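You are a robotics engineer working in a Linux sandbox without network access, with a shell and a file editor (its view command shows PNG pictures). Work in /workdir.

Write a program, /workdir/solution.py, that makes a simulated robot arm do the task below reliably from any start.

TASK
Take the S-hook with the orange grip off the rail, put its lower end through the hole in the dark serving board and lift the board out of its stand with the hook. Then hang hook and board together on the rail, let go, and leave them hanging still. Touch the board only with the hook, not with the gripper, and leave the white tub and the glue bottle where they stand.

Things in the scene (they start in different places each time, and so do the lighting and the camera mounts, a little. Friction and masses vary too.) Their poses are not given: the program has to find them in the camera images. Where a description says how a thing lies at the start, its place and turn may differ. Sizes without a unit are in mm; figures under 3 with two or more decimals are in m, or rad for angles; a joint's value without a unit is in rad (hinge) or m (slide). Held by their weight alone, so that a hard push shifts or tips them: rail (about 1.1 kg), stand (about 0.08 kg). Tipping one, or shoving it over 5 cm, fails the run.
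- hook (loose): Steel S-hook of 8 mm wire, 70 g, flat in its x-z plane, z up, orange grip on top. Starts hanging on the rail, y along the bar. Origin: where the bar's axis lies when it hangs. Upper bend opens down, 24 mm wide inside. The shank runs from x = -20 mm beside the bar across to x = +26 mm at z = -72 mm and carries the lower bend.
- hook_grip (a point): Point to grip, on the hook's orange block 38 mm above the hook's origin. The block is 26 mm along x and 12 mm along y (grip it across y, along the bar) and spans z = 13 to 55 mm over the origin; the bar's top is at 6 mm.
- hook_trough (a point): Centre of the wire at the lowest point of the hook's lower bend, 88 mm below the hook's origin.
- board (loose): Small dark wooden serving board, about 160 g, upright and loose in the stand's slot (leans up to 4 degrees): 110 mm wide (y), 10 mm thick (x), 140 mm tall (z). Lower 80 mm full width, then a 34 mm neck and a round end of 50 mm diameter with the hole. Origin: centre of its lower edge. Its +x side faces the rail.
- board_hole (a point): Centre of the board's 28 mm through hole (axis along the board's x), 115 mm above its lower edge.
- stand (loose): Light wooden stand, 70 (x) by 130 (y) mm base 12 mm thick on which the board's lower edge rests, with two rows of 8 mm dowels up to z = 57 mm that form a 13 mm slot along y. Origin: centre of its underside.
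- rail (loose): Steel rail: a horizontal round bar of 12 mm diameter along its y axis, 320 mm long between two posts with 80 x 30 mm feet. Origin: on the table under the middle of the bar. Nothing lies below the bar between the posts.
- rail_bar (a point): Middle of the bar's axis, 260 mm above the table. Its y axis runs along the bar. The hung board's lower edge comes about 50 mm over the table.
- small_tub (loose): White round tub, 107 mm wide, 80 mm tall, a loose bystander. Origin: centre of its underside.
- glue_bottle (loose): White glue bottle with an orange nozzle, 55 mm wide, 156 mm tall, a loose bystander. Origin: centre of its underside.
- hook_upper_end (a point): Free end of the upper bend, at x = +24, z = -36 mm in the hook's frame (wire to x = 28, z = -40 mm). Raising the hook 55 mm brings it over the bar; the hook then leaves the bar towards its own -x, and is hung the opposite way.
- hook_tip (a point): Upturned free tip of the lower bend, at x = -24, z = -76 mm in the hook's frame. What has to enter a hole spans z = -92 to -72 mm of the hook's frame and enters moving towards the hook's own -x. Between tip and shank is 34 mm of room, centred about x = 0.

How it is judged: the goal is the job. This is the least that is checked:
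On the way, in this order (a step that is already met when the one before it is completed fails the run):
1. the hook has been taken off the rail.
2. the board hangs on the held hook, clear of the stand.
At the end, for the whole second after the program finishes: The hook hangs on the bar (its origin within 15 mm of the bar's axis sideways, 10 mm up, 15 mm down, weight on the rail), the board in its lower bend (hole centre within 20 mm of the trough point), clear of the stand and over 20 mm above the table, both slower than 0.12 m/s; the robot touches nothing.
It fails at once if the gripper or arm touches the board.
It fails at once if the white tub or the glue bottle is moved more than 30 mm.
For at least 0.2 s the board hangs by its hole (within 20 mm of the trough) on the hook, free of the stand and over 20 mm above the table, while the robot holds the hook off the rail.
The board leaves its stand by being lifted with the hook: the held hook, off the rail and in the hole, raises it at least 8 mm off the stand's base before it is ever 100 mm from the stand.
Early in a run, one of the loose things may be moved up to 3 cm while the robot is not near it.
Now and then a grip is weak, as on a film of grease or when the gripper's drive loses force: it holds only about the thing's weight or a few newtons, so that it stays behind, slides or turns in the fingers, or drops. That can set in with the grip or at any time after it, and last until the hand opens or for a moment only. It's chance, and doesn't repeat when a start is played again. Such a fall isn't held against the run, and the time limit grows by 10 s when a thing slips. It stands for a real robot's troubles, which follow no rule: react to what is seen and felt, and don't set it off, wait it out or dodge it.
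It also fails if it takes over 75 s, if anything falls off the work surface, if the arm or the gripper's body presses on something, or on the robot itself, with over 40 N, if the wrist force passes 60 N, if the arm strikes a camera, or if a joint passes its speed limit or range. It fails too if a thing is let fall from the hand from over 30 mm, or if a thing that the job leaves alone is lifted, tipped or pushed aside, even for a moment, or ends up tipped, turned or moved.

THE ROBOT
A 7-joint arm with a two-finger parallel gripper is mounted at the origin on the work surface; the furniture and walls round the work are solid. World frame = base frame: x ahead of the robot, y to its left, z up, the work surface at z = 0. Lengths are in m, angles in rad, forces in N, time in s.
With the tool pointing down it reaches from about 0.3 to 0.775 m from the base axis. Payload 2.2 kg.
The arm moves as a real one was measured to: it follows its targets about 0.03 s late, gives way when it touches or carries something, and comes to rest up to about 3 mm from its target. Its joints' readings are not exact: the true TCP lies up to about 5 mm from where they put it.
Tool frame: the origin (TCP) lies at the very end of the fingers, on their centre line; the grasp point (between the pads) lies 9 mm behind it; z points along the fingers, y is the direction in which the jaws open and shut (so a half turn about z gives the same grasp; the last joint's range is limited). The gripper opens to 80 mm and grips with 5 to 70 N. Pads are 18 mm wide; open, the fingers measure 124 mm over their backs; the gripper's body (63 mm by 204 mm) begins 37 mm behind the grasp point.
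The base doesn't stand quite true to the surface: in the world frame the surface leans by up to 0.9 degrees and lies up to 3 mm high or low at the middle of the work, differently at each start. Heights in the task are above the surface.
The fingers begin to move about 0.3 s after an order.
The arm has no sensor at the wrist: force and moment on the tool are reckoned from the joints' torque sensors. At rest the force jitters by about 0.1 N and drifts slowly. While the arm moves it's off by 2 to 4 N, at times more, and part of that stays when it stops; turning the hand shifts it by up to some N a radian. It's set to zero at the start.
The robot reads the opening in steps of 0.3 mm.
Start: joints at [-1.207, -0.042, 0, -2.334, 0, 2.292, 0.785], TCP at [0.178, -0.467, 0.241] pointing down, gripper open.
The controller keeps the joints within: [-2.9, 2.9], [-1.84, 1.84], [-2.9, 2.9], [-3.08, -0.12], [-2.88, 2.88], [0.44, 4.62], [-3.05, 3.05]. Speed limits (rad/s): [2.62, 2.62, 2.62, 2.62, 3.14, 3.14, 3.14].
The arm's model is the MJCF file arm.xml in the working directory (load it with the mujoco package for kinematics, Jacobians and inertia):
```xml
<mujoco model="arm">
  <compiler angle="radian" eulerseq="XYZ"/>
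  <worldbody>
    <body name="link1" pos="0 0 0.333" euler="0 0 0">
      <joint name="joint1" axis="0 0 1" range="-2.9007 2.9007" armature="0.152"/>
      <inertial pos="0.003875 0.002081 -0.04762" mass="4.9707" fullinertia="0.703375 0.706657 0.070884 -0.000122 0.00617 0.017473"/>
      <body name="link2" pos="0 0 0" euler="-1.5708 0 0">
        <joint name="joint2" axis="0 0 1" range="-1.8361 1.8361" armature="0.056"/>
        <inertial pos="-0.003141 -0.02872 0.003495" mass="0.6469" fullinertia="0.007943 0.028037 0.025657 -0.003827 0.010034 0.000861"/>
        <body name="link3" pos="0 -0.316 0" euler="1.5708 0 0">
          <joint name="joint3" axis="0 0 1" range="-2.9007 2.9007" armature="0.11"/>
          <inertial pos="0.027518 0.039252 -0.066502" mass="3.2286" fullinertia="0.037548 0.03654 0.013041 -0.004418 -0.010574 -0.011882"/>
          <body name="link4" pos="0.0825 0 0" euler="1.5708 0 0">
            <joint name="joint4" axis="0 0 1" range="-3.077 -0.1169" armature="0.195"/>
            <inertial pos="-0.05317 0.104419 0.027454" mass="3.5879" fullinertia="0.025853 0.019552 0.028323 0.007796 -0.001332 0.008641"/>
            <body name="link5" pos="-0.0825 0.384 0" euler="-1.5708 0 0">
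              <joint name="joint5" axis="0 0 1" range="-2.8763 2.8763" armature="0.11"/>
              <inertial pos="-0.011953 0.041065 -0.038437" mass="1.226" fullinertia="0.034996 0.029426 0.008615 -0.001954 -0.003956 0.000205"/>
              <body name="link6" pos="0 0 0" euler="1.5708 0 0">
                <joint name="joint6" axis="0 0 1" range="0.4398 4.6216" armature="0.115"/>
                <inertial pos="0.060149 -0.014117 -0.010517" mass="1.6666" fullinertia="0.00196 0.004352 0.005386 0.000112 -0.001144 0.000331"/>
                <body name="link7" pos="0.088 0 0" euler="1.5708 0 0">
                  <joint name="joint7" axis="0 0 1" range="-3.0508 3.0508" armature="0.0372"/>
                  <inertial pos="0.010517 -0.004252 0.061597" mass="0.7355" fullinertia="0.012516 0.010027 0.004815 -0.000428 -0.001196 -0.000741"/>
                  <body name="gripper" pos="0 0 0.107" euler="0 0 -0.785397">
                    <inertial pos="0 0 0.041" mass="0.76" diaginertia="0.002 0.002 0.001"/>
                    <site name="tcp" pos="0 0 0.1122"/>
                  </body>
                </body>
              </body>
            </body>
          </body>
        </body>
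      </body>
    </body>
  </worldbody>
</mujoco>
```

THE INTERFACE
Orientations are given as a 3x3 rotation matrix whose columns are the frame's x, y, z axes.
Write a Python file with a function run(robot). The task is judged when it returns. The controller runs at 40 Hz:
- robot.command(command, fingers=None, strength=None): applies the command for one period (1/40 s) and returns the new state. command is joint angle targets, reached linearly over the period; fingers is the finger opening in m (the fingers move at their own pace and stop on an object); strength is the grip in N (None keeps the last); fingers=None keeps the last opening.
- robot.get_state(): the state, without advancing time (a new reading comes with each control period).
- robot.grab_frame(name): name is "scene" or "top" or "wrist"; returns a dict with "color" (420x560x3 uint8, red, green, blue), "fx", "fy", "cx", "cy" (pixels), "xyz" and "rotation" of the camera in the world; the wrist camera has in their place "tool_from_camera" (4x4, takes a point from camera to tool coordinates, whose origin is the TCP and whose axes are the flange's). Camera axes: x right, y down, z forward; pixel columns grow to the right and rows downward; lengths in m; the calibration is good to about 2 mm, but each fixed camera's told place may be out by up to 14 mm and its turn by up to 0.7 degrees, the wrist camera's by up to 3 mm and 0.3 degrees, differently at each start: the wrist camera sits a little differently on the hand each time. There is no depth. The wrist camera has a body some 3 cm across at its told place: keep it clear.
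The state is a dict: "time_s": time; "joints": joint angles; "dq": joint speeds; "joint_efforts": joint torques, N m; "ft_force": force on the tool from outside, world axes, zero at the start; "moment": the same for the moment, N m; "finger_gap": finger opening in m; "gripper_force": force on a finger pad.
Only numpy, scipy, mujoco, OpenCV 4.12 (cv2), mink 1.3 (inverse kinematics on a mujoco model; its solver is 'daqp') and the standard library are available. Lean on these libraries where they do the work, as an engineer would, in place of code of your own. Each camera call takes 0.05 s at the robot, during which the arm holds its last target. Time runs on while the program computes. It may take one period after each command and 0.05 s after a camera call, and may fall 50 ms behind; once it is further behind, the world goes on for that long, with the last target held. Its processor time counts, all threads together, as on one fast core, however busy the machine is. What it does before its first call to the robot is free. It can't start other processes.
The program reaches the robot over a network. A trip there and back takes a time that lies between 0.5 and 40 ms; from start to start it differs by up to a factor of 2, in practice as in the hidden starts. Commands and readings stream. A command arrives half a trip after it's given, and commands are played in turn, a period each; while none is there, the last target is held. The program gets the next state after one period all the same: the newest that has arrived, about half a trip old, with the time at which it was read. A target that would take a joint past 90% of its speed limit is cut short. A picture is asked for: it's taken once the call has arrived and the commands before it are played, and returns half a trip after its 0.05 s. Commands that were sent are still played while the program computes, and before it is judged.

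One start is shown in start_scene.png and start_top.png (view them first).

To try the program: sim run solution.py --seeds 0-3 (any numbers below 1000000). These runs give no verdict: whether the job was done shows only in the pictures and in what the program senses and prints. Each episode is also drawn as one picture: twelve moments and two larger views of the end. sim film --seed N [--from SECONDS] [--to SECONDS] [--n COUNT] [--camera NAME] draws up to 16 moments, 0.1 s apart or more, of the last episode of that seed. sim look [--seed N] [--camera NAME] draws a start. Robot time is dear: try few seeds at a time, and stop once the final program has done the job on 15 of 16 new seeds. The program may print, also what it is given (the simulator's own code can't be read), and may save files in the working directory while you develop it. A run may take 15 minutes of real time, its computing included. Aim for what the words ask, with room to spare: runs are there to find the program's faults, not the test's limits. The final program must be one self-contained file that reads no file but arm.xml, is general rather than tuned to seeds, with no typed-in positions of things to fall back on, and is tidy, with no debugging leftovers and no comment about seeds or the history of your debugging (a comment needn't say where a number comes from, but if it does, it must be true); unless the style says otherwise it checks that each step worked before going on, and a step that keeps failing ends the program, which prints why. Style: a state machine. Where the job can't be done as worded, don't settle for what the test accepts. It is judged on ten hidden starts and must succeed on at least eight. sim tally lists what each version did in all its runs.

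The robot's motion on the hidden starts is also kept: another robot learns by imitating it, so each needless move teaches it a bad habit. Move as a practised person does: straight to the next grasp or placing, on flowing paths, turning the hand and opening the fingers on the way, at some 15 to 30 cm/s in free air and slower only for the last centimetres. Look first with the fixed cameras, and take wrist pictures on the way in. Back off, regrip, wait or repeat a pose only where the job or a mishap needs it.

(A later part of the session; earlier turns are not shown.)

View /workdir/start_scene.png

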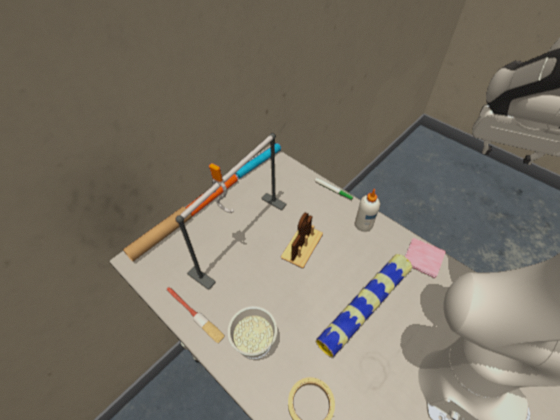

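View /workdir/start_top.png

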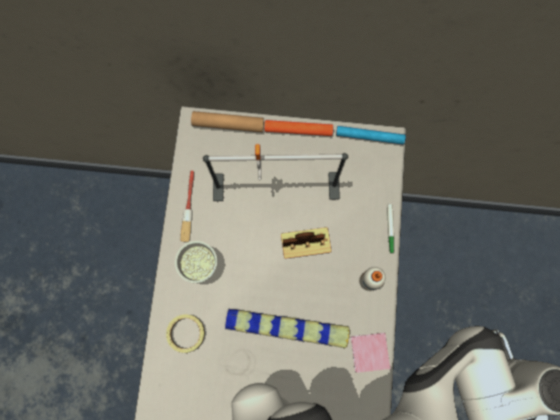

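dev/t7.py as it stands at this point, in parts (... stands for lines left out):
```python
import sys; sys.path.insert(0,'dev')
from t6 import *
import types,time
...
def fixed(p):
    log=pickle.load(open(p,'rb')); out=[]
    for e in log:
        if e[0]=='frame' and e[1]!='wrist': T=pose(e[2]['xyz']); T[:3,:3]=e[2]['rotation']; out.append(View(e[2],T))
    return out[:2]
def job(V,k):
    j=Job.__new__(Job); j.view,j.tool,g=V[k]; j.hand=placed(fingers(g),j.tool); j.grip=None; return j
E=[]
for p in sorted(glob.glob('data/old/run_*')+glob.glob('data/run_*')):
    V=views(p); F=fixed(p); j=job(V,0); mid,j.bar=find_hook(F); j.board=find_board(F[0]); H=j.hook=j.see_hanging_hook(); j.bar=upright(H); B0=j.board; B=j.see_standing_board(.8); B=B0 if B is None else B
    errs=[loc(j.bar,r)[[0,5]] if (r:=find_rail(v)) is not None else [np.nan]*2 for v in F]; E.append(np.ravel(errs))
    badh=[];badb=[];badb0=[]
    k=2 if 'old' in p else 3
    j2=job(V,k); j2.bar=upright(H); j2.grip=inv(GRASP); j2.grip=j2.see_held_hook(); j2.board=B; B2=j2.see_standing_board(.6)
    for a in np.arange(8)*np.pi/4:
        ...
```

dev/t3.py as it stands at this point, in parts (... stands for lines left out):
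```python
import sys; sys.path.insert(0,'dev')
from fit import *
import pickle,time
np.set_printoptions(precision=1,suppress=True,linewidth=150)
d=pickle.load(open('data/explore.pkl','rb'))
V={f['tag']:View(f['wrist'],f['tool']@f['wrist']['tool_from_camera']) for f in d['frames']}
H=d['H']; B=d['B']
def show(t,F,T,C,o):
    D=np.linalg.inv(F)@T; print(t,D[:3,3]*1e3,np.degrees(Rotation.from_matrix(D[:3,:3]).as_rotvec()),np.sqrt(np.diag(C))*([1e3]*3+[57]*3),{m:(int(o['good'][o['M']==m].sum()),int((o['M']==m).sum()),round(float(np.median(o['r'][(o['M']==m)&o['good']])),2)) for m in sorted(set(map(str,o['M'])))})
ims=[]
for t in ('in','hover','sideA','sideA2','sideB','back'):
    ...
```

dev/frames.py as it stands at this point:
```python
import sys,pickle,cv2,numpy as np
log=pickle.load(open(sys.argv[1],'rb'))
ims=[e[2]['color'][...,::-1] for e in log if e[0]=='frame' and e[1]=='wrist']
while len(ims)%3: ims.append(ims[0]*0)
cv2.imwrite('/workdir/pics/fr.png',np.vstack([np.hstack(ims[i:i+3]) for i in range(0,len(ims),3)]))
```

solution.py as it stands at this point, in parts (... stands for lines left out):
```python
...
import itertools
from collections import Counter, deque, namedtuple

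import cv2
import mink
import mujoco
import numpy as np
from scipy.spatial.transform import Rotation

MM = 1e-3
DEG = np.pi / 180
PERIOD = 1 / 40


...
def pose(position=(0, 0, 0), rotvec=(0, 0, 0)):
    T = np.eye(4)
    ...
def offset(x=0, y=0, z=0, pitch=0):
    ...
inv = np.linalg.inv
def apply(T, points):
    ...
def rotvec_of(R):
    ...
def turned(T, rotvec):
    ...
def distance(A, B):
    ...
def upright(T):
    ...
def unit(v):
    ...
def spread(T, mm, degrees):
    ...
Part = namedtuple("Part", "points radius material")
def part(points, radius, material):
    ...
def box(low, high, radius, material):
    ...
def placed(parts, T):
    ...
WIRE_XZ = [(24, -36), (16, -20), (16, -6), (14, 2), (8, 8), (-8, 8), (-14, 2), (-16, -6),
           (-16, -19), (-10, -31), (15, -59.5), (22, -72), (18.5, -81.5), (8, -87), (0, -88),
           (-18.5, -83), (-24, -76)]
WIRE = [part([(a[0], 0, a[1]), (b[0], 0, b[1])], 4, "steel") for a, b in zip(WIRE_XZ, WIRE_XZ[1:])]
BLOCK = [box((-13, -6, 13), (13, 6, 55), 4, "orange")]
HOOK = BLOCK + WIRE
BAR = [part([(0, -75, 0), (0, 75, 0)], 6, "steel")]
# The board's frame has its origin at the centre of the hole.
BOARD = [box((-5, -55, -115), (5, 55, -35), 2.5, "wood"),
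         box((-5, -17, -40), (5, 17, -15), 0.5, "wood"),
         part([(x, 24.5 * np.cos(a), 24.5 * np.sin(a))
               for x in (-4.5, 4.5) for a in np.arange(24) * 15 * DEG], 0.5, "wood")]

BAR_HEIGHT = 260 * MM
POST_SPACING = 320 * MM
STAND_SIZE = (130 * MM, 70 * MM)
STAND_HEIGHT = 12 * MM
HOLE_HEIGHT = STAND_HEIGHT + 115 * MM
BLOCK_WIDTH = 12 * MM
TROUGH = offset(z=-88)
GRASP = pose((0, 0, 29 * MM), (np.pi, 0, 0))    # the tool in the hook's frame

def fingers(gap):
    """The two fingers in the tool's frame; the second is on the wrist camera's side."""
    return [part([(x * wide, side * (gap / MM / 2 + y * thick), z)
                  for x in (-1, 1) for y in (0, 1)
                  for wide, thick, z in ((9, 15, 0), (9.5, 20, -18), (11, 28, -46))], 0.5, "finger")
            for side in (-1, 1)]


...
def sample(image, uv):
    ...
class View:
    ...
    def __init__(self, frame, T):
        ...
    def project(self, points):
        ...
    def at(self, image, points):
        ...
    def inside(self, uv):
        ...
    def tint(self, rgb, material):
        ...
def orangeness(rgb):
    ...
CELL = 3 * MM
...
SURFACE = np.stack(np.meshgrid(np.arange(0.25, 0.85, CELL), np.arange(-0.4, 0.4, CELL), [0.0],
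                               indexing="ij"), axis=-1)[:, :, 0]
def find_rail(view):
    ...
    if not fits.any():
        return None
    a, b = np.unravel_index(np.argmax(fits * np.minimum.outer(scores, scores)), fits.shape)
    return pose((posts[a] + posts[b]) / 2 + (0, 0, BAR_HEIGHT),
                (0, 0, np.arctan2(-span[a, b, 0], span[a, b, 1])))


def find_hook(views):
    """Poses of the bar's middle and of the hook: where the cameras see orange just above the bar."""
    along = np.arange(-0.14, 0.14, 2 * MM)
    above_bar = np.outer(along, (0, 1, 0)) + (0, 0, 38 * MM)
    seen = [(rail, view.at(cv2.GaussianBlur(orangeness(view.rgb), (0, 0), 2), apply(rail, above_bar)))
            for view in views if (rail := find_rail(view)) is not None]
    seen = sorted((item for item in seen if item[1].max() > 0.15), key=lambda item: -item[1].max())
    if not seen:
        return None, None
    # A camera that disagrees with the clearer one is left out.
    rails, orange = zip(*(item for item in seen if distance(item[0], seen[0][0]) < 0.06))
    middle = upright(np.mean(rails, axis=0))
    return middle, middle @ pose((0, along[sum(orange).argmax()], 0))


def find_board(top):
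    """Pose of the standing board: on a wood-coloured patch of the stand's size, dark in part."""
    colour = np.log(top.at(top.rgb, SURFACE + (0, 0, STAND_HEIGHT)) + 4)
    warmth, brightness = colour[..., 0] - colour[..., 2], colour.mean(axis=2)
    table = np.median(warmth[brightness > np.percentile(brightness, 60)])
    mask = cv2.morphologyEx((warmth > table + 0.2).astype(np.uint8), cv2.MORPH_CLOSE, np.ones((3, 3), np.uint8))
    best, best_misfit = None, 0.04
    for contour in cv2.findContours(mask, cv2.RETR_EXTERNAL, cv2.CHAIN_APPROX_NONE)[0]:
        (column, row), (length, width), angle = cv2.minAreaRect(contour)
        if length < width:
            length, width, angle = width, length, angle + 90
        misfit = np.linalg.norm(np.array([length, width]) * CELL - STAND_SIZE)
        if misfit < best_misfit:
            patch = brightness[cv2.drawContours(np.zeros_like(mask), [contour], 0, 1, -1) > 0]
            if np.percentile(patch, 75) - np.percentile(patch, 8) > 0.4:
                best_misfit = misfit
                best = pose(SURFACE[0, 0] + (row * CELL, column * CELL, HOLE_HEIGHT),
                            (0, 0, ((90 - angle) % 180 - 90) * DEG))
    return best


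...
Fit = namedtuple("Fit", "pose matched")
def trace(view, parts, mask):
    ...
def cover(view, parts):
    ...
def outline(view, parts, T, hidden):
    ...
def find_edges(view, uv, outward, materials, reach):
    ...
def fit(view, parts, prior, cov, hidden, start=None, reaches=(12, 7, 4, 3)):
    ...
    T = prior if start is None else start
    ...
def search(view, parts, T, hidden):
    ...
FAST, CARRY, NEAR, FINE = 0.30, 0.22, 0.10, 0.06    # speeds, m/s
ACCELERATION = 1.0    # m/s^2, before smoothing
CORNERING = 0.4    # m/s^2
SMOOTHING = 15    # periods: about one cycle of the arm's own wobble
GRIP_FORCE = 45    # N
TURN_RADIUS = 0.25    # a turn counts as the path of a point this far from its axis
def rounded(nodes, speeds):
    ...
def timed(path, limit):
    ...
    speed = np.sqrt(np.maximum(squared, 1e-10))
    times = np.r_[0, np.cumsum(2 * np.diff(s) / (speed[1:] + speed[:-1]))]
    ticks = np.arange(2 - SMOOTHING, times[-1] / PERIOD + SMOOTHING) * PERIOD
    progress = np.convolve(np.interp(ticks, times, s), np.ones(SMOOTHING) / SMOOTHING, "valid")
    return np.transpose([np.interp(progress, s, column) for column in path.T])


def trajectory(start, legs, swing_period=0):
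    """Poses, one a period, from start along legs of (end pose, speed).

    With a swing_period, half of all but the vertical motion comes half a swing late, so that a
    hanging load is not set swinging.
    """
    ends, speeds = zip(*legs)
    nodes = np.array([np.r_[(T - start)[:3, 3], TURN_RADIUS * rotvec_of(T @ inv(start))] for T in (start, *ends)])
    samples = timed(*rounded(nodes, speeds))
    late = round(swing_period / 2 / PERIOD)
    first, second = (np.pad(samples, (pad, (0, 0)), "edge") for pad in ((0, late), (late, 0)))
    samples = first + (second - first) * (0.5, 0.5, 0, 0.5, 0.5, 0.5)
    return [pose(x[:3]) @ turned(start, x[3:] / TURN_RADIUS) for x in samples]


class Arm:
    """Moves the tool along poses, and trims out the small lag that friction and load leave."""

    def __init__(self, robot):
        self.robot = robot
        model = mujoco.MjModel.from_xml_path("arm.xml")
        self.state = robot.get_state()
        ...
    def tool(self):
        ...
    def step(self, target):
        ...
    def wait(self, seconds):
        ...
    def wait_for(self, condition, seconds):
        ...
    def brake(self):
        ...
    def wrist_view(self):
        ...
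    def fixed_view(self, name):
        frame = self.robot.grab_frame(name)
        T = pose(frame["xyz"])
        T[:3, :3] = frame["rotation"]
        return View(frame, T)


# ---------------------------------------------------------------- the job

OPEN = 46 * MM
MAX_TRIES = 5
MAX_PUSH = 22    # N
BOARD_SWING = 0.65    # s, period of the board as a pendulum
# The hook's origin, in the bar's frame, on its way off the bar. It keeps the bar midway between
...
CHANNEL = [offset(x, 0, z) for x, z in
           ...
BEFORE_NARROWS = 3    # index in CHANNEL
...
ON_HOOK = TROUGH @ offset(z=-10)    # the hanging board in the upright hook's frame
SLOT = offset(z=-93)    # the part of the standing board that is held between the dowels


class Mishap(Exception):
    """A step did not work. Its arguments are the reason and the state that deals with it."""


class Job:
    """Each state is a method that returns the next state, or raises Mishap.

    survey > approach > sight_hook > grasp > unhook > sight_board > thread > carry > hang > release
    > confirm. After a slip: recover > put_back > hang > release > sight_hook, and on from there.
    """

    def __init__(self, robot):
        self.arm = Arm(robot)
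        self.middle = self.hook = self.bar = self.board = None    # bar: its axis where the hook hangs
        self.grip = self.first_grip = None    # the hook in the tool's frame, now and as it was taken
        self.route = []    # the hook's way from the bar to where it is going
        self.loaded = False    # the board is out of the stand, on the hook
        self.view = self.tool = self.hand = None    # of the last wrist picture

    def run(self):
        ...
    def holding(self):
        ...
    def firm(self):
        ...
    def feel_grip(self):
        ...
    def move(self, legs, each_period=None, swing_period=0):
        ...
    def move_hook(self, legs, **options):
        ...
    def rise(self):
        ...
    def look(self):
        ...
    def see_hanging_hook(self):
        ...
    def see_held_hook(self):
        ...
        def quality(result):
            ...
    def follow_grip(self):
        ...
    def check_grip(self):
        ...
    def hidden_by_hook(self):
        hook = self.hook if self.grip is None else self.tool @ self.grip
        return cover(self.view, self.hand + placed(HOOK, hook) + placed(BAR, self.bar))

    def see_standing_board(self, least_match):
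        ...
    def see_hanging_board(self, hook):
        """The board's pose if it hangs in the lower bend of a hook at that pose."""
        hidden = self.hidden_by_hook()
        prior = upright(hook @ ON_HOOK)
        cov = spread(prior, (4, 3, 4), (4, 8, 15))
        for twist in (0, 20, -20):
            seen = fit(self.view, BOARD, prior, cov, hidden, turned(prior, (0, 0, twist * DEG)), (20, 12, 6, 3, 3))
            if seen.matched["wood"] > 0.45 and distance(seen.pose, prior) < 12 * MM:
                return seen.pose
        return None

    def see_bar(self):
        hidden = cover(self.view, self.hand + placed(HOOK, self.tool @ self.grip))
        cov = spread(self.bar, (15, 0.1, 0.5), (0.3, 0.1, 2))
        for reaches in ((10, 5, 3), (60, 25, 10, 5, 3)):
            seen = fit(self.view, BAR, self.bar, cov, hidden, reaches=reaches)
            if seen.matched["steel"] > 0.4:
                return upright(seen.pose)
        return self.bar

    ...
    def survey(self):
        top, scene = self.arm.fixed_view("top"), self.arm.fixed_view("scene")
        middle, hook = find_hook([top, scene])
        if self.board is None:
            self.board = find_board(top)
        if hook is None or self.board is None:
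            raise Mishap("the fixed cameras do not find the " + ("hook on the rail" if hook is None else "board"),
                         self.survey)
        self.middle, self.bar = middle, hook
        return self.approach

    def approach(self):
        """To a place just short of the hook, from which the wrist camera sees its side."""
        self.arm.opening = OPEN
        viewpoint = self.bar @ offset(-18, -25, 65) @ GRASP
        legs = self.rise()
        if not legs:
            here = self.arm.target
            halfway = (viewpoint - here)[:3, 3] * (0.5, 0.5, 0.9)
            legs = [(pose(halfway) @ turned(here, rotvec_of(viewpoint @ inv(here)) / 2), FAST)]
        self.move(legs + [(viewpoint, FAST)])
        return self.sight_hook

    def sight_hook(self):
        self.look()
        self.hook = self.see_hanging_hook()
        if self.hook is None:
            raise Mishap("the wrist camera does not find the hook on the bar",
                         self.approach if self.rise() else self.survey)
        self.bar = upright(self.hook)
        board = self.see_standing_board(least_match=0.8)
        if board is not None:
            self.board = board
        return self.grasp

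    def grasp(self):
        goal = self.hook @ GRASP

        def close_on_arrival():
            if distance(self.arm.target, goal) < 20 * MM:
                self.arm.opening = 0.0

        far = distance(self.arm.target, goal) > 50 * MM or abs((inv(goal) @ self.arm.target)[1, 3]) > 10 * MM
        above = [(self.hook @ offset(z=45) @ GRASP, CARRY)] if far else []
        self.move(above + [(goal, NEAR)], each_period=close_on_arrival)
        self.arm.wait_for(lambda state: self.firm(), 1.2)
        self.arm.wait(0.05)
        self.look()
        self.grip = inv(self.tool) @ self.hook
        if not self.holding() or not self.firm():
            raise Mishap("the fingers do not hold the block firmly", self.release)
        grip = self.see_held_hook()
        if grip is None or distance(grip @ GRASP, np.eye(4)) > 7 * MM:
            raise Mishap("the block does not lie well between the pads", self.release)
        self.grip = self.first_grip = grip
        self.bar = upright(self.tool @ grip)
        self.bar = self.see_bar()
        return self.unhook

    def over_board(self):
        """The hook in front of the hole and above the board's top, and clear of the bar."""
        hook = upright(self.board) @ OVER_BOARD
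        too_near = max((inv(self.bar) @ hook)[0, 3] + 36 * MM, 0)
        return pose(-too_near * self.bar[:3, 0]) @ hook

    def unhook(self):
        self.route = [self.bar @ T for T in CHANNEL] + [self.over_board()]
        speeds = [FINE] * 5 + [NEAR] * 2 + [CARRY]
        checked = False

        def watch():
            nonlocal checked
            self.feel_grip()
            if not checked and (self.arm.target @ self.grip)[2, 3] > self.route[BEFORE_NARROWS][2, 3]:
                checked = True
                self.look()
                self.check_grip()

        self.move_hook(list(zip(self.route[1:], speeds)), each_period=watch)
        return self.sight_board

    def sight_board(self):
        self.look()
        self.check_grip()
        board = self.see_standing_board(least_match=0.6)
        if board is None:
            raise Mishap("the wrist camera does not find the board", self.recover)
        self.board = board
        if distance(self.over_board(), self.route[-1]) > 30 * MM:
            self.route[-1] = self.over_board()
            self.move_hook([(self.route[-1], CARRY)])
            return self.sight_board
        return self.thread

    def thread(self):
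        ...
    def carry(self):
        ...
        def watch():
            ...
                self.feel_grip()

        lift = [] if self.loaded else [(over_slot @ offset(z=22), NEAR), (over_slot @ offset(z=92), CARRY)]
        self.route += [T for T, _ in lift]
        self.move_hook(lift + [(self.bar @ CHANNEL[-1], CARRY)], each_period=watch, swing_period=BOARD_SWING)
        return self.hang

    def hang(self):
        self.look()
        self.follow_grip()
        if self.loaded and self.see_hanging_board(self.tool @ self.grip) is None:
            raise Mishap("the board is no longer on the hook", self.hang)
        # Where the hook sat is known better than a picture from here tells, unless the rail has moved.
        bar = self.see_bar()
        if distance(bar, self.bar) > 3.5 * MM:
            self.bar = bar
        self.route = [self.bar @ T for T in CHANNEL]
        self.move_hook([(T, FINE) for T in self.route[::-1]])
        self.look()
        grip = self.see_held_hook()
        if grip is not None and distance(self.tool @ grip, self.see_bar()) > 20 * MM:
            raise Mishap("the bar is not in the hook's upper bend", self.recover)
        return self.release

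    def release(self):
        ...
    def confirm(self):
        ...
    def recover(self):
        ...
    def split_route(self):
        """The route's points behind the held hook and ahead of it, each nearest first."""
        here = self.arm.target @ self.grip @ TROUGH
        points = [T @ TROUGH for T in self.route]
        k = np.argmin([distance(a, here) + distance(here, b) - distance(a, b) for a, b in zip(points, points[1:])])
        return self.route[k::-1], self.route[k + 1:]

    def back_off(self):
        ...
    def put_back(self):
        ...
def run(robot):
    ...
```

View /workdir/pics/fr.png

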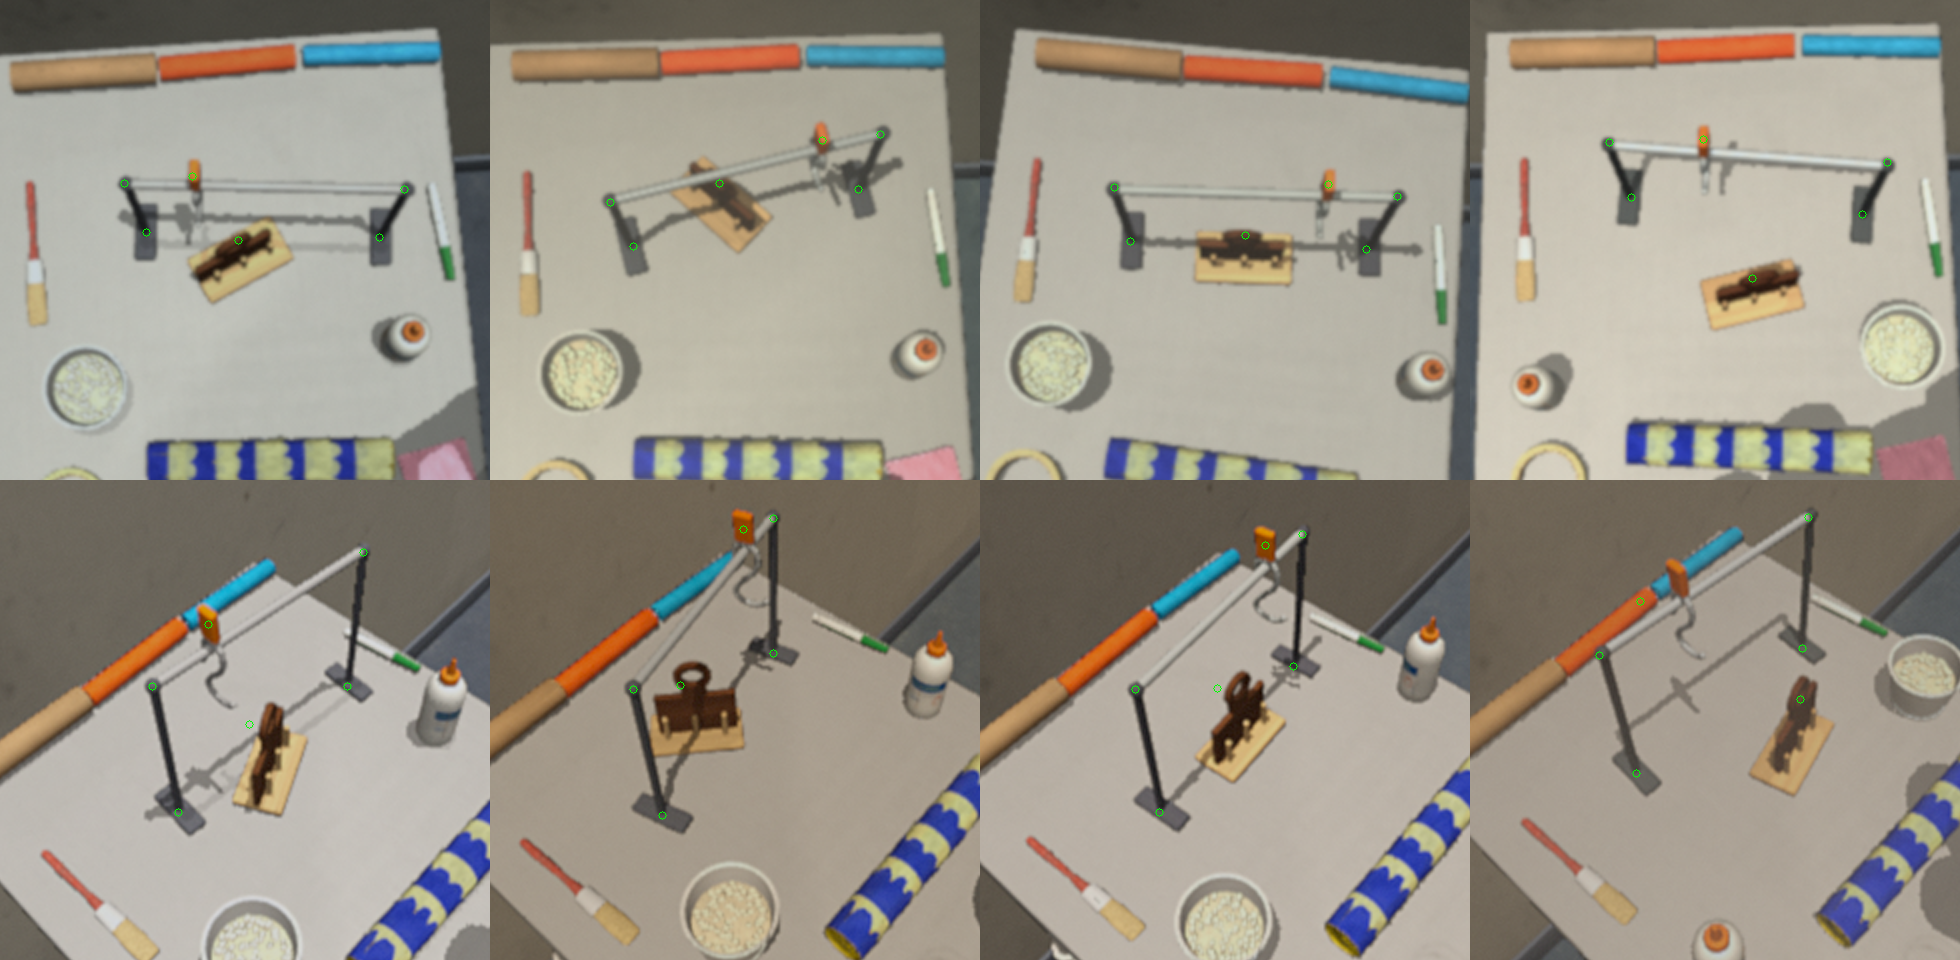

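```bash
cd /workdir; cat > dev/t10.py <<'E'
import sys; sys.path.insert(0,'dev')
exec(open('dev/t7.py').read().split('E=[]')[0])
ps=sorted(glob.glob('data/old/run_*'))[:6]
data=[]
for p in ps:
    V=views(p); F=fixed(p); j=job(V,0); mid,j.bar=find_hook(F); j.hook=H=j.see_hanging_hook(); j.bar=upright(H); data.append((j,j.bar@pose((0,(inv(j.bar)@mid)[1,3],0))))
for Y,r,fh in itertools.product((160,163,166),(5,6,7),(6,10)):
    P=[q for y in(-Y,Y) for q in (part([(0,y,-250),(0,y,-12)],r,'steel'),box((-40,y-15,-260),(40,y+15,-260+fh),1,'steel'))]
    out=[]
    for j,m in data:
        hid=j.hidden_by_hook(); T=search(j.view,P,m,hid); f=fit(j.view,P,m,spread(m,(2,30,2),(1,1,1)),hid,T); out.append(f.matched['steel'])
    print(Y,r,fh,np.round(out,2)*100,np.mean(out).round(2))
d=pickle.load(open('data/explore.pkl','rb')); f=d['frames'][-1]; v=View(f['wrist'],f['tool']@f['wrist']['tool_from_camera'])
B=d['B']@pose([.0105,-.0132,-.002])
for uv in ((221,82),(292,82),(363,82)):
    ray=v.axes@np.r_[(np.array(uv)-v.centre)/v.focal,1]; z=B[2,3]-.074; print(apply(inv(B),v.eye+ray*(z-v.eye[2])/ray[2])*1e3)
E
python dev/t10.py; for s in 30 31 32 33 34 35 36 37 38 39 40 41; do sim look --seed $s --camera top; done | awk '{print $2}' > dev/l.txt; python - <<'E'
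import cv2,numpy as np
ims=[cv2.putText(cv2.imread(f.strip())[90:330,160:410].copy(),str(30+i),(5,230),0,1,(0,0,255),2) for i,f in enumerate(open('/workdir/dev/l.txt'))]
cv2.imwrite('/workdir/pics/fr.png',np.vstack([np.hstack(ims[:6]),np.hstack(ims[6:])]))
E
```

View /workdir/pics/fr.png

```text
160 5 6 [75. 82. 86. 77. 74. 78.] 0.78
160 5 10 [70. 75. 76. 70. 70. 73.] 0.72
160 6 6 [83. 88. 93. 92. 74. 87.] 0.86
160 6 10 [78. 80. 83. 86. 72. 82.] 0.8
160 7 6 [69. 70. 73. 73. 77. 75.] 0.73
160 7 10 [64. 68. 59. 68. 72. 69.] 0.67
163 5 6 [65. 75. 79. 76. 75. 74.] 0.74
163 5 10 [61. 67. 78. 65. 69. 71.] 0.69
163 6 6 [80. 89. 93. 90. 76. 87.] 0.86
163 6 10 [75. 80. 87. 82. 70. 84.] 0.8
163 7 6 [68. 74. 70. 71. 72. 73.] 0.71
163 7 10 [62. 67. 66. 65. 71. 74.] 0.68
166 5 6 [58. 61. 67. 60. 61. 65.] 0.62
166 5 10 [44. 63. 64. 51. 51. 73.] 0.58
166 6 6 [65. 69. 84. 81. 62. 72.] 0.72
166 6 10 [56. 75. 77. 66. 47. 80.] 0.67
166 7 6 [51. 57. 66. 64. 64. 62.] 0.61
166 7 10 [46. 64. 61. 50. 50. 62.] 0.56
[ 10.1  33.1 -74. ]
[ 10.1  -6.9 -74. ]
[ 10.1 -46.8 -74. ]
```

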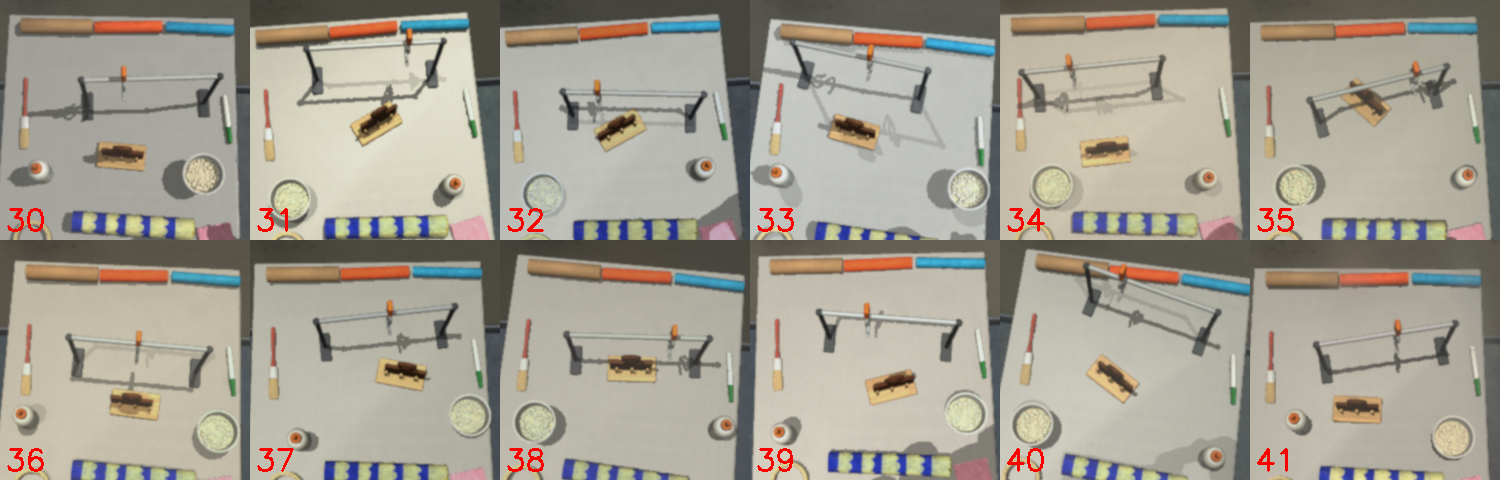

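```bash
cd /workdir; cp solution.py dev/v2.py; python - <<'E'
s=open('solution.py').read()
def rep(a,b):
    global s
    assert s.count(a)==1,a
    s=s.replace(a,b)
def cut(a,b,new):
    global s
    i=s.index(a); k=s.index(b,i); s=s[:i]+new+s[k:]
rep("from scipy.spatial.transform","from scipy.ndimage import white_tophat\nfrom scipy.spatial.transform")
rep('''# The board's frame has its origin''','''LONG_BAR = [part([(0, y, 0), (0, y + 100, 0)], 6, "steel") for y in range(-250, 250, 100)]
POSTS = [p for y in (-160, 160) for p in (part([(0, y, -250), (0, y, -12)], 6, "steel"),
                                          box((-40, y - 15, -260), (40, y + 15, -254), 1, "steel"))]
GRIPPER_BODY = box((-31.5, -102, -110), (31.5, 102, -46), 0, "hand")
# The board's frame has its origin''')
rep('0.5, "finger")','0.5, "hand")')
rep("BAR_HEIGHT = 260 * MM\n","BAR_HEIGHT = 260 * MM\nBAR_RADIUS = 6 * MM\n")
cut("def find_hook(views):","    if not seen:",'''def find_hook(views, rails):
    """Poses of the bar's middle and of the hook: where the cameras see a spot of orange just above the bar."""
    along = np.arange(-0.14, 0.14, 2 * MM)
    above_bar = np.outer(along, (0, 1, 0)) + (0, 0, 38 * MM)
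    seen = []
    for view, rail in zip(views, rails):
        if rail is not None:
            orange = view.at(cv2.GaussianBlur(orangeness(view.rgb), (0, 0), 2), apply(rail, above_bar))
            seen.append((rail, white_tophat(orange, 23)))
    seen = sorted((item for item in seen if item[1].max() > 0.1), key=lambda item: -item[1].max())
''')
cut("def find_board(top):","    best, best_misfit",'''def find_board(top, rail):
    """Pose of the standing board: on a wood-coloured patch of the stand's size, dark in part."""
    points = SURFACE + (0, 0, STAND_HEIGHT)
    rgb = top.at(top.rgb, points)
    colour = np.log(rgb + 4)
    warmth, brightness = colour[..., 0] - colour[..., 2], colour.mean(axis=2)
    table = np.median(warmth[brightness > np.percentile(brightness, 60)])
    mask = ((warmth > table + 0.2) & (orangeness(rgb) < 0.6)).astype(np.uint8)
    mask = cv2.morphologyEx(mask, cv2.MORPH_CLOSE, np.ones((3, 3), np.uint8))
    if rail is not None:
        behind_bar = cv2.dilate(top.at(cover(top, placed(LONG_BAR, rail)), points), np.ones((7, 7), np.uint8))
        mask |= behind_bar & cv2.morphologyEx(mask, cv2.MORPH_CLOSE, np.ones((11, 11), np.uint8))
''')
cut("def trajectory(","class Arm:",'''def as_vectors(start, poses):
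    """Each pose as its shift and its turn from start, in which straight moves are straight lines."""
    return np.array([np.r_[(T - start)[:3, 3], TURN_RADIUS * rotvec_of(T @ inv(start))] for T in poses])


def as_poses(start, vectors):
    return [pose(x[:3]) @ turned(start, x[3:] / TURN_RADIUS) for x in vectors]


def between(A, B):
    return as_poses(A, as_vectors(A, [B]) / 2)[0]


def trajectory(start, legs, swing_period=0):
    """Poses, one a period, from start along legs of (end pose, speed).

    With a swing_period, half of all but the vertical motion comes half a swing late, so that a
    hanging load is not set swinging.
    """
    ends, speeds = zip(*legs)
    samples = timed(*rounded(as_vectors(start, (start, *ends)), speeds))
    late = round(swing_period / 2 / PERIOD)
    first, second = (np.pad(samples, (pad, (0, 0)), "edge") for pad in ((0, late), (late, 0)))
    return as_poses(start, first + (second - first) * (0.5, 0.5, 0, 0.5, 0.5, 0.5))


''')
cut("# ---------------------------------------------------------------- the job","class Job:",'''# ---------------------------------------------------------------- the hook's ways

# The hook's origin, in the bar's frame, on its way off the bar. It keeps the bar midway between
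# the free end and the slanting shank, which leave about 1 mm on either side.
CHANNEL = [offset(x, 0, z) for x, z in
           [(0, 0), (0, 17), (-3, 25), (-9, 34), (-15.5, 44), (-22, 49.5), (-32, 53.5), (-44, 56)]]
BEFORE_NARROWS = 3    # index in CHANNEL
WIRE_POINTS = np.concatenate([np.linspace(*p.points, 12) for p in placed(WIRE, inv(TROUGH))])
IN_FRONT = 44    # mm from the hole to the trough, before the tip enters
HANGS_BELOW = 10    # mm from the trough to the centre of the hole of a hanging board
TIP_DOWN = -5    # degrees of pitch that lay the upturned tip flatter for threading
BAR_MARGIN = 9 * MM


class Mishap(Exception):
    """A step did not work. Its arguments are the reason and the state that deals with it, if any."""


def height_in_hole(x, pitch):
    """The trough's height over the hole's centre, x in front of it (mm), that leaves the wire most room."""
    heights = np.arange(-12, 10, 0.5)
    wire = apply(offset(x, pitch=pitch), WIRE_POINTS) / MM
    z = wire[:, 2] + heights[:, None]
    outside = np.stack(np.broadcast_arrays(abs(wire[:, 0]) - 5, np.where(z > 0, abs(z - 19.5) - 5.5, z + 14)))
    return heights[np.linalg.norm(np.maximum(outside, 0), axis=0).min(axis=1).argmax()]


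def hanging_place(middle, bar, board):
    """The place on the bar nearest to `bar` where the hung board has room between posts and stand."""
    start = (inv(middle) @ bar)[1, 3] / MM
    along = np.arange(-96, 97)
    dowels = apply(inv(middle) @ board, np.array([(x, y, 0) for x in (-10, 10) for y in range(-46, 47, 4)]) * MM) / MM
    to_dowels = np.hypot(np.maximum(abs(dowels[:, 0]) - 8, 0), np.maximum(abs(dowels[:, 1] - along[:, None]) - 55, 0))
    room = np.minimum(to_dowels.min(axis=1) - 4, 154 - 55 - abs(along))
    best = along[np.argmax(np.minimum(room, 20) - 0.01 * abs(along - start))]
    return pose((best - start) * MM * middle[:3, 1]) @ bar


class Ways:
    """Poses of the held hook to the hole, through it and up, with the hand on the robot's side of the bar.

    Where the stand is near the bar or under it, the hook leans away from the bar, no more than is
    needed, and reaches in beneath it.
    """

    def __init__(self, bar, board, grip):
        self.bar, self.hole, self.grip = bar, upright(board), grip
        self.parts = HOOK + placed(fingers(BLOCK_WIDTH) + [GRIPPER_BODY], inv(grip))
        self.away = -self.hole[:3, :3].T @ bar[:3, 0]
        # A leaning board's hole is not above the slot, from which it must be drawn.
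        self.to_slot = apply(inv(self.hole) @ board, (0, 0, -93 * MM)) / MM * (1, 1, 0)

        evasion = self.least(np.arange(0, 1.7, 0.1), lambda e: self.clear_along(self.lifting(e)))
        self.slanted = evasion > 0
        just_lifted, *self.lift = self.lifting(evasion)
        self.threading, lean = [just_lifted], 25 * evasion
        steps = [lambda a: self.leaning((0, 0, 5), a), lambda a: self.in_hole(4, 4, a),
                 lambda a: self.in_hole(10, 10, a), lambda a: self.in_hole(20, 22, a),
                 lambda a: self.in_hole(IN_FRONT, 28, a), lambda a: self.leaning((IN_FRONT, 0, 25), a),
                 lambda a: self.over_top(IN_FRONT, a)]
        for step in steps:
            lean = self.least(np.arange(lean, 62, 2), lambda a: self.clear(step(a)))
            self.threading.insert(0, step(lean))
        # A leaning hand would hide the board if it looked from in front of it.
        self.viewpoint = self.over_top(IN_FRONT * max(1 - lean / 30, 0), lean)

    @staticmethod
    def least(values, good):
        for value in values:
            if good(value):
                return value
        raise Mishap("the bar leaves the hand no way to the board", None)

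    def clear(self, hook):
        for p in placed(self.parts, inv(self.bar) @ hook):
            section = p.points[:, ::2]
            # Each part is drawn out towards the robot, so that the bar's far side counts as blocked.
            hull = cv2.convexHull((np.r_[section, section - (0.5, 0)] / MM).astype(np.float32))
            if -cv2.pointPolygonTest(hull, (0, 0), True) * MM < p.radius + BAR_RADIUS + BAR_MARGIN:
                return False
        return True

    def clear_along(self, hooks):
        tools = [hook @ inv(self.grip) for hook in hooks]
        path, _ = rounded(as_vectors(tools[0], tools), np.ones(len(tools) - 1))
        return all(self.clear(tool @ self.grip) for tool in as_poses(tools[0], path[::15]))

    def roll_and_pitch(self, lean, pitch=TIP_DOWN):
        return pose(rotvec=(-lean * self.away[1] * DEG, 0, 0)), pitch + lean * self.away[0]

    def leaning(self, trough, lean, pitch=TIP_DOWN):
        """The hook with its trough at that offset from the hole (mm), leaning that many degrees."""
        roll, pitch = self.roll_and_pitch(lean, pitch)
        return self.hole @ offset(*trough) @ roll @ offset(pitch=pitch) @ inv(TROUGH)

    def in_hole(self, x, height_for_x, lean):
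        roll, pitch = self.roll_and_pitch(lean)
        return self.hole @ roll @ offset(x, 0, height_in_hole(height_for_x, pitch), pitch) @ inv(TROUGH)

    def over_top(self, x, lean):
        lowest = apply(offset(pitch=self.roll_and_pitch(lean)[1]), WIRE_POINTS)[:, 2].min() / MM
        return self.leaning((x, 0, 45 - lowest), lean)

    def lifting(self, evasion):
        """Up out of the slot; with evasion, also away from the bar, as far as the slot lets the board tilt."""
        lean, pull = 25 * evasion, min(evasion, 1) * self.away
        up = [np.array((0, 0, HANGS_BELOW + z)) for z in (10, 22, 40, 92)]
        return [self.leaning(up[0] + 3 * pull, lean),
                self.leaning(up[1] + 9 * pull + self.to_slot, lean, 0),
                self.leaning(up[2] + 22 * pull + self.to_slot, lean, 0),
                self.leaning(up[3] + 75 * evasion * self.away + self.to_slot, 0.4 * lean, 0)]

    def to_viewpoint(self, hook):
        """From that pose to the viewpoint: straight, or bowed out to keep off the bar."""
        if self.clear_along([hook, self.viewpoint]):
            return [self.viewpoint]
        halfway = between(hook @ inv(self.grip), self.viewpoint @ inv(self.grip)) @ self.grip
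        bows = ([pose(-out * self.bar[:3, 0]) @ halfway, self.viewpoint] for out in np.arange(0.02, 0.17, 0.02))
        return self.least(bows, lambda way: self.clear_along([hook] + way))


# ---------------------------------------------------------------- the job

OPEN = 46 * MM
MAX_TRIES = 5
MAX_PUSH = 22    # N
BOARD_SWING = 0.65    # s, period of the board as a pendulum


''')
rep("placed(BAR, self.bar))\n\n    def see_standing","placed(LONG_BAR, self.bar))\n\n    def see_standing")
rep("prior = upright(hook @ ON_HOOK)","prior = upright(hook @ TROUGH) @ offset(z=-HANGS_BELOW)")
rep('''    def see_bar(self):''','''    def see_posts(self):
        """The bar's middle, from the posts and their feet."""
        hidden = self.hidden_by_hook()
        prior = self.bar @ pose((0, (inv(self.bar) @ self.middle)[1, 3], 0))
        found = search(self.view, POSTS, prior, hidden)
        seen = fit(self.view, POSTS, prior, spread(prior, (1.5, 30, 1.5), (0.6, 1, 0.5)), hidden, found)
        return seen.pose if seen.matched["steel"] > 0.6 else None

    def see_bar(self):''')
rep('''        middle, hook = find_hook([top, scene])
        if self.board is None:
            self.board = find_board(top)
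''','''        rails = find_rail(top), find_rail(scene)
        middle, hook = find_hook((top, scene), rails)
        if self.board is None:
            self.board = find_board(top, rails[0])
''')
rep('''            here = self.arm.target
            halfway = (viewpoint - here)[:3, 3] * (0.5, 0.5, 0.9)
            legs = [(pose(halfway) @ turned(here, rotvec_of(viewpoint @ inv(here)) / 2), FAST)]
''','''            climb = (viewpoint - self.arm.target)[2, 3]
            legs = [(pose((0, 0, 0.4 * climb)) @ between(self.arm.target, viewpoint), FAST)]
''')
rep('''        board = self.see_standing_board(least_match=0.8)
        if board is not None:
            self.board = board
        return self.grasp
''','''        if (middle := self.see_posts()) is not None:
            self.middle = middle
        self.glance_at_board()
        return self.grasp

    def glance_at_board(self):
        """Takes the board's pose from a picture made for something else, if it shows the board well."""
        if (board := self.see_standing_board(least_match=0.8)) is not None:
            self.board = board
''')
rep('''        self.bar = self.see_bar()
        return self.unhook
''','''        self.bar = self.see_bar()
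        self.glance_at_board()
        return self.unhook
''')
cut("    def over_board(self):","        checked = False",'''    def unhook(self):
        self.ways = Ways(self.bar, self.board, self.grip)
        self.route = [self.bar @ T for T in CHANNEL]
        self.route += self.ways.to_viewpoint(self.route[-1])
        speeds = itertools.chain([FINE] * 5 + [NEAR] * 2, itertools.repeat(CARRY))
''')
cut("        self.board = board\n        if distance(self.over_board()","    def hang(self):",'''        self.board, self.ways = board, Ways(self.bar, board, self.grip)
        if distance(self.ways.viewpoint @ TROUGH, self.route[-1] @ TROUGH) > 30 * MM:
            way = self.ways.to_viewpoint(self.route[-1])
            self.route += way
            self.move_hook([(T, CARRY) for T in way], each_period=self.feel_grip)
            return self.sight_board
        return self.thread

    def thread(self):
        """Down in front of the hole, through it and up, until the board is just off the stand's base."""
        over_top, *way = self.ways.threading
        legs = [(T, CARRY) for T in way[:2]] + [(T, FINE) for T in way[2:]]
        if (inv(self.ways.hole) @ self.route[-1] @ TROUGH)[0, 3] < (IN_FRONT - 12) * MM:
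            legs.insert(0, (over_top, NEAR))
        self.route += [T for T, _ in legs]
        self.move_hook(legs, each_period=self.feel_grip)
        self.look()
        self.check_grip()
        if self.see_hanging_board(self.tool @ self.grip) is None:
            raise Mishap("the board is not on the hook", self.recover)
        return self.carry

    def carry(self):
        """Up out of the slot, then over to the bar."""
        self.bar = hanging_place(self.middle, self.bar, self.board)

        def watch():
            """The board can be set down again as long as it is well down between the dowels."""
            height = (inv(self.ways.hole) @ self.arm.target @ self.grip @ TROUGH)[2, 3]
            self.loaded |= height > (HANGS_BELOW + 30) * MM
            if not self.loaded:
                self.feel_grip()

        lift = [] if self.loaded else list(zip(self.ways.lift[1:], (NEAR, CARRY)))
        self.route += [T for T, _ in lift]
        if lift and self.ways.slanted:
            self.move_hook([(T, NEAR) for T in self.ways.lift], each_period=watch)
            lift = []
        self.move_hook(lift + [(self.bar @ CHANNEL[-1], CARRY)], each_period=watch, swing_period=BOARD_SWING)
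        return self.hang

''')
rep("        self.route = []    #","        self.ways = None\n        self.route = []    #")
open('solution.py','w').write(s)
E
cat > dev/plan.py <<'E'
"""Offline: plan for many layouts, run the arm's IK along the way, and report clearances and joint speeds."""
import sys,time; sys.path.insert(0,'/workdir')
from solution import *
np.set_printoptions(precision=2,suppress=True,linewidth=170)
q0=np.array([-1.207,-0.042,0,-2.334,0,2.292,0.785])
class R:
    def __init__(s): s.q=[q0]
    def get_state(s): return dict(joints=s.q[-1],finger_gap=.012)
    def command(s,q,*a): s.q.append(q); return s.get_state()
D3=np.concatenate([np.linspace(*p.points,12) for p in WIRE])
def clr(w,H):
    o=[]
    for p in placed(w.parts,inv(w.bar)@H):
        o.append(-cv2.pointPolygonTest(cv2.convexHull((p.points[:,::2]/MM).astype(np.float32)),(0,0),True)-p.radius/MM-6)
    return min(o)
def ring(B,H):
    r=apply(inv(B)@H,D3)*1e3; rad=np.hypot(r[:,1],r[:,2]); s=np.c_[abs(r[:,0])-5,np.where(r[:,2]>-10,abs(rad-19.5)-5.5,14-rad)]
    return (np.linalg.norm(np.maximum(s,0),axis=1)+np.minimum(s.max(1),0)).min()-4
grip=inv(GRASP)
for dx in (-160,-90,-60,-40,-20,0,20,35,55):
  for psi,hy in ((0,-80),(30,80),(-58,-80),(58,0)):
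    bar=pose((.56,hy*MM,.26)); B=pose((.56+dx*MM,.03,.127),(0,0,psi*DEG)); t=time.time()
    try: w=Ways(bar,B,grip); v=w.to_viewpoint(bar@CHANNEL[-1])
    except Mishap as e: print(dx,psi,e); continue
    t=time.time()-t; r=R(); a=Arm(r); a.trim=a.trim
    import solution; 
    def go(legs,**k):
        H=[]
        for T in trajectory(a.target,[(T@inv(grip),s) for T,s in legs],**k): a.step(T); a.trim*=0; H.append(a.tool()@grip); err.append(distance(a.tool(),T))
        return H
    err=[]; go([(bar@CHANNEL[-1],FAST)]); n0=len(r.q)
    H1=go([(T,CARRY) for T in v]); ot,*way=w.threading; legs=[(T,CARRY) for T in way[:2]]+[(T,FINE) for T in way[2:]]
    if (inv(B)@w.viewpoint@TROUGH)[0,3]<.032: legs.insert(0,(ot,NEAR))
    H2=go(legs); hp=hanging_place(pose((.56,0,.26)),bar,B)
    H3=go([(T,NEAR) for T in w.lift])+go([(hp@CHANNEL[-1],CARRY)],swing_period=.65) if w.slanted else go(list(zip(w.lift[1:],(NEAR,CARRY)))+[(hp@CHANNEL[-1],CARRY)],swing_period=.65)
    Q=np.array(r.q[n0:]); tilt=lambda T:np.degrees(np.arccos(T[2,2]))
    k=max(i for i,H in enumerate(H2) if (inv(B)@H@TROUGH)[0,3]>.003)
    low=min(apply(H@inv(grip),GRIPPER_BODY.points)[:,2].min() for H in H1+H2)
    print(f"{dx:4d} {psi:3d} lean {tilt(ot):2.0f} {tilt(way[1]):2.0f} {tilt(way[-1]):2.0f} via{len(v)-1} bar",*(f"{min(clr(w,H) for H in X):3.0f}" for X in(H1,H2,H3)),f"ring {min(ring(B,H) for H in H1):3.0f} {min(ring(B,H) for H in H2[:k]):.1f} low {low*1e3:.0f} dq {abs(np.diff(Q,axis=0)).max()*40:.2f} err {max(err)*1e3:.1f} q4 {Q[:,3].min():.2f} q6 {Q[:,5].max():.2f} q357 {abs(Q[:,[2,4,6]]).max(0)} end {Q[-1,[2,4]]} hang {hp[1,3]*1e3:.0f} T {len(Q)/40:.1f} cpu {t:.2f}")
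E
python dev/plan.py
```

```text
-160   0 lean  5  5  5 via0 bar  17  92  17 ring  27 5.8 low 280 dq 0.66 err 0.0 q4 -2.73 q6 2.44 q357 [0.   0.01 0.87] end [-0. -0.] hang -79 T 5.9 cpu 0.02
-160  30 lean  5  5  5 via0 bar  17  59  17 ring  27 5.8 low 280 dq 0.80 err 0.0 q4 -2.72 q6 2.43 q357 [0.   0.06 0.94] end [ 0. -0.] hang 79 T 6.0 cpu 0.02
-160 -58 lean  5  5  5 via0 bar  17  45  17 ring  27 5.8 low 280 dq 0.99 err 0.0 q4 -2.68 q6 2.38 q357 [0.   0.11 2.  ] end [-0. -0.] hang -79 T 7.1 cpu 0.02
-160  58 lean  5  5  5 via0 bar  17  45  17 ring  27 5.8 low 280 dq 0.74 err 0.0 q4 -2.69 q6 2.39 q357 [0.   0.1  0.79] end [ 0. -0.] hang 0 T 7.0 cpu 0.02
 -90   0 lean  5  5  5 via0 bar  12  28  17 ring  27 5.8 low 280 dq 0.46 err 0.0 q4 -2.52 q6 2.43 q357 [0.   0.01 0.86] end [-0. -0.] hang -79 T 5.6 cpu 0.02
 -90  30 lean  5  5  5 via0 bar  14  19  17 ring  27 5.8 low 280 dq 0.93 err 0.0 q4 -2.51 q6 2.42 q357 [0.   0.06 0.94] end [ 0. -0.] hang 79 T 5.8 cpu 0.02
 -90 -58 lean  5  5  5 via0 bar  17  15  17 ring  27 5.8 low 280 dq 1.03 err 0.0 q4 -2.47 q6 2.37 q357 [0.   0.11 1.98] end [-0. -0.] hang -79 T 7.0 cpu 0.02
 -90  58 lean  5  5  5 via0 bar  17  15  17 ring  27 5.8 low 280 dq 0.81 err 0.0 q4 -2.48 q6 2.38 q357 [0.   0.1  0.79] end [ 0. -0.] hang 0 T 6.8 cpu 0.02
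 -60   0 lean 13  5  5 via1 bar  17  10  17 ring  18 5.8 low 280 dq 0.71 err 0.0 q4 -2.44 q6 2.48 q357 [0.   0.02 0.86] end [-0. -0.] hang -79 T 5.8 cpu 0.03
 -60  30 lean  9  9  5 via1 bar  16  14  17 ring  22 5.8 low 277 dq 0.93 err 0.0 q4 -2.41 q6 2.48 q357 [0.   0.06 0.94] end [ 0. -0.] hang 79 T 5.8 cpu 0.03
 -60 -58 lean  6  6  5 via0 bar  10  14  17 ring  25 5.8 low 278 dq 1.05 err 0.0 q4 -2.37 q6 2.39 q357 [0.   0.11 1.97] end [-0. -0.] hang -79 T 7.0 cpu 0.01
 -60  58 lean  6  6  5 via0 bar  10  14  17 ring  25 5.8 low 278 dq 0.83 err 0.0 q4 -2.38 q6 2.40 q357 [0.   0.1  0.79] end [-0. -0.] hang -74 T 6.9 cpu 0.01
 -40   0 lean 28 16  8 via0 bar  13   8  13 ring  16 6.2 low 275 dq 1.06 err 0.0 q4 -2.72 q6 2.87 q357 [0.   0.1  0.93] end [-0. -0.] hang -79 T 7.2 cpu 0.02
 -40  30 lean 22 16  5 via0 bar  11  10  10 ring  16 5.8 low 265 dq 0.88 err 0.0 q4 -2.61 q6 2.73 q357 [0.   0.06 0.94] end [-0. -0.] hang -82 T 6.9 cpu 0.02
 -40 -58 lean 13 13  5 via0 bar   8  11  17 ring  18 6.0 low 264 dq 1.12 err 0.0 q4 -2.44 q6 2.57 q357 [0.   0.15 1.96] end [-0. -0.] hang -79 T 7.7 cpu 0.02
 -40  58 lean 13 13  5 via0 bar   8  11  17 ring  18 6.0 low 264 dq 0.88 err 0.0 q4 -2.44 q6 2.59 q357 [0.   0.11 0.79] end [-0. -0.] hang -80 T 7.6 cpu 0.01
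 -20   0 lean 43 23 15 via0 bar  13  10  11 ring  19 6.8 low 267 dq 19.75 err 1.3 q4 -2.92 q6 4.50 q357 [0.75 2.83 2.3 ] end [0.63 2.83] hang -87 T 7.7 cpu 0.03
 -20  30 lean 36 24 12 via0 bar  12   8   9 ring  19 6.8 low 250 dq 1.33 err 0.0 q4 -2.81 q6 3.12 q357 [0.   0.32 0.94] end [-0. -0.] hang -86 T 8.1 cpu 0.02
 -20 -58 lean 22 20 11 via1 bar  17   8  13 ring  16 6.7 low 246 dq 1.30 err 0.0 q4 -2.56 q6 2.77 q357 [0.   0.24 2.09] end [-0. -0.] hang -79 T 8.6 cpu 0.02
 -20  58 lean 22 20 11 via1 bar  17   8  13 ring  16 6.7 low 246 dq 0.99 err 0.0 q4 -2.57 q6 2.79 q357 [0.   0.14 0.79] end [-0. -0.] hang -80 T 8.6 cpu 0.02
   0   0 lean 54 30 23 via1 bar  17  10  10 ring  19 -9.0 low 214 dq 77.62 err 87.2 q4 -2.95 q6 3.82 q357 [0.72 1.81 1.19] end [-0. -0.] hang -87 T 8.2 cpu 0.03
   0  30 lean 49 34 22 via1 bar  17  10  13 ring  20 -7.9 low 220 dq 17.11 err 25.0 q4 -2.89 q6 3.61 q357 [0.22 1.02 1.1 ] end [-0. -0.] hang -86 T 8.5 cpu 0.03
   0 -58 lean 33 30 18 via1 bar  16   9  10 ring  18 6.7 low 222 dq 2.07 err 0.0 q4 -2.68 q6 3.03 q357 [0.   0.66 2.53] end [-0. -0.] hang -79 T 9.0 cpu 0.03
   0  58 lean 33 30 18 via1 bar  16   9  10 ring  18 6.7 low 222 dq 1.51 err 0.0 q4 -2.71 q6 3.07 q357 [0.   0.41 0.79] end [-0. -0.] hang -71 T 8.9 cpu 0.03
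  20   0 lean 63 39 32 via1 bar  13  11  11 ring  19 -8.6 low 179 dq 90.04 err 154.6 q4 -2.93 q6 4.12 q357 [0.8  2.11 1.48] end [-0. -0.] hang -87 T 8.5 cpu 0.04
  20  30 lean 57 41 29 via1 bar  13  10  11 ring  20 -9.0 low 192 dq 30.29 err 58.8 q4 -2.89 q6 3.93 q357 [0.15 0.91 1.  ] end [-0. -0.] hang -73 T 8.9 cpu 0.03
  20 -58 lean 45 37 28 via1 bar  13   8  10 ring  20 2.9 low 190 dq 45.94 err 36.2 q4 -2.78 q6 3.40 q357 [1.36 1.27 3.  ] end [-0. -0.] hang -80 T 9.4 cpu 0.03
  20  58 lean 45 37 28 via1 bar  13   9  10 ring  19 5.3 low 199 dq 11.92 err 0.5 q4 -2.77 q6 3.24 q357 [0.04 2.26 2.42] end [-0. -0.] hang -58 T 9.3 cpu 0.03
  35   0 lean 64 44 40 via1 bar  10  11   9 ring  19 2.9 low 231 dq 21.28 err 50.9 q4 -2.89 q6 4.16 q357 [0.23 1.29 1.37] end [-0. -0.] hang -82 T 8.6 cpu 0.04
  35  30 lean 62 50 37 via1 bar   9   9   9 ring  21 7.0 low 181 dq 27.40 err 74.8 q4 -2.86 q6 4.09 q357 [0.68 1.15 1.21] end [-0. -0.] hang -47 T 9.4 cpu 0.06
  35 -58 lean 50 43 37 via1 bar  10   7  14 ring  18 5.1 low 180 dq 37.27 err 49.4 q4 -2.84 q6 4.50 q357 [1.26 2.83 3.  ] end [0.63 2.83] hang -80 T 9.7 cpu 0.04
  35  58 lean 50 43 37 via1 bar  10   7  14 ring  20 5.1 low 180 dq 12.46 err 45.6 q4 -2.79 q6 4.57 q357 [1.56 2.83 3.  ] end [-1.56 -2.19] hang -49 T 9.5 cpu 0.04
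55 0 ('the bar leaves the hand no way to the board', None)
55 30 ('the bar leaves the hand no way to the board', None)
55 -58 ('the bar leaves the hand no way to the board', None)
55 58 ('the bar leaves the hand no way to the board', None)
```

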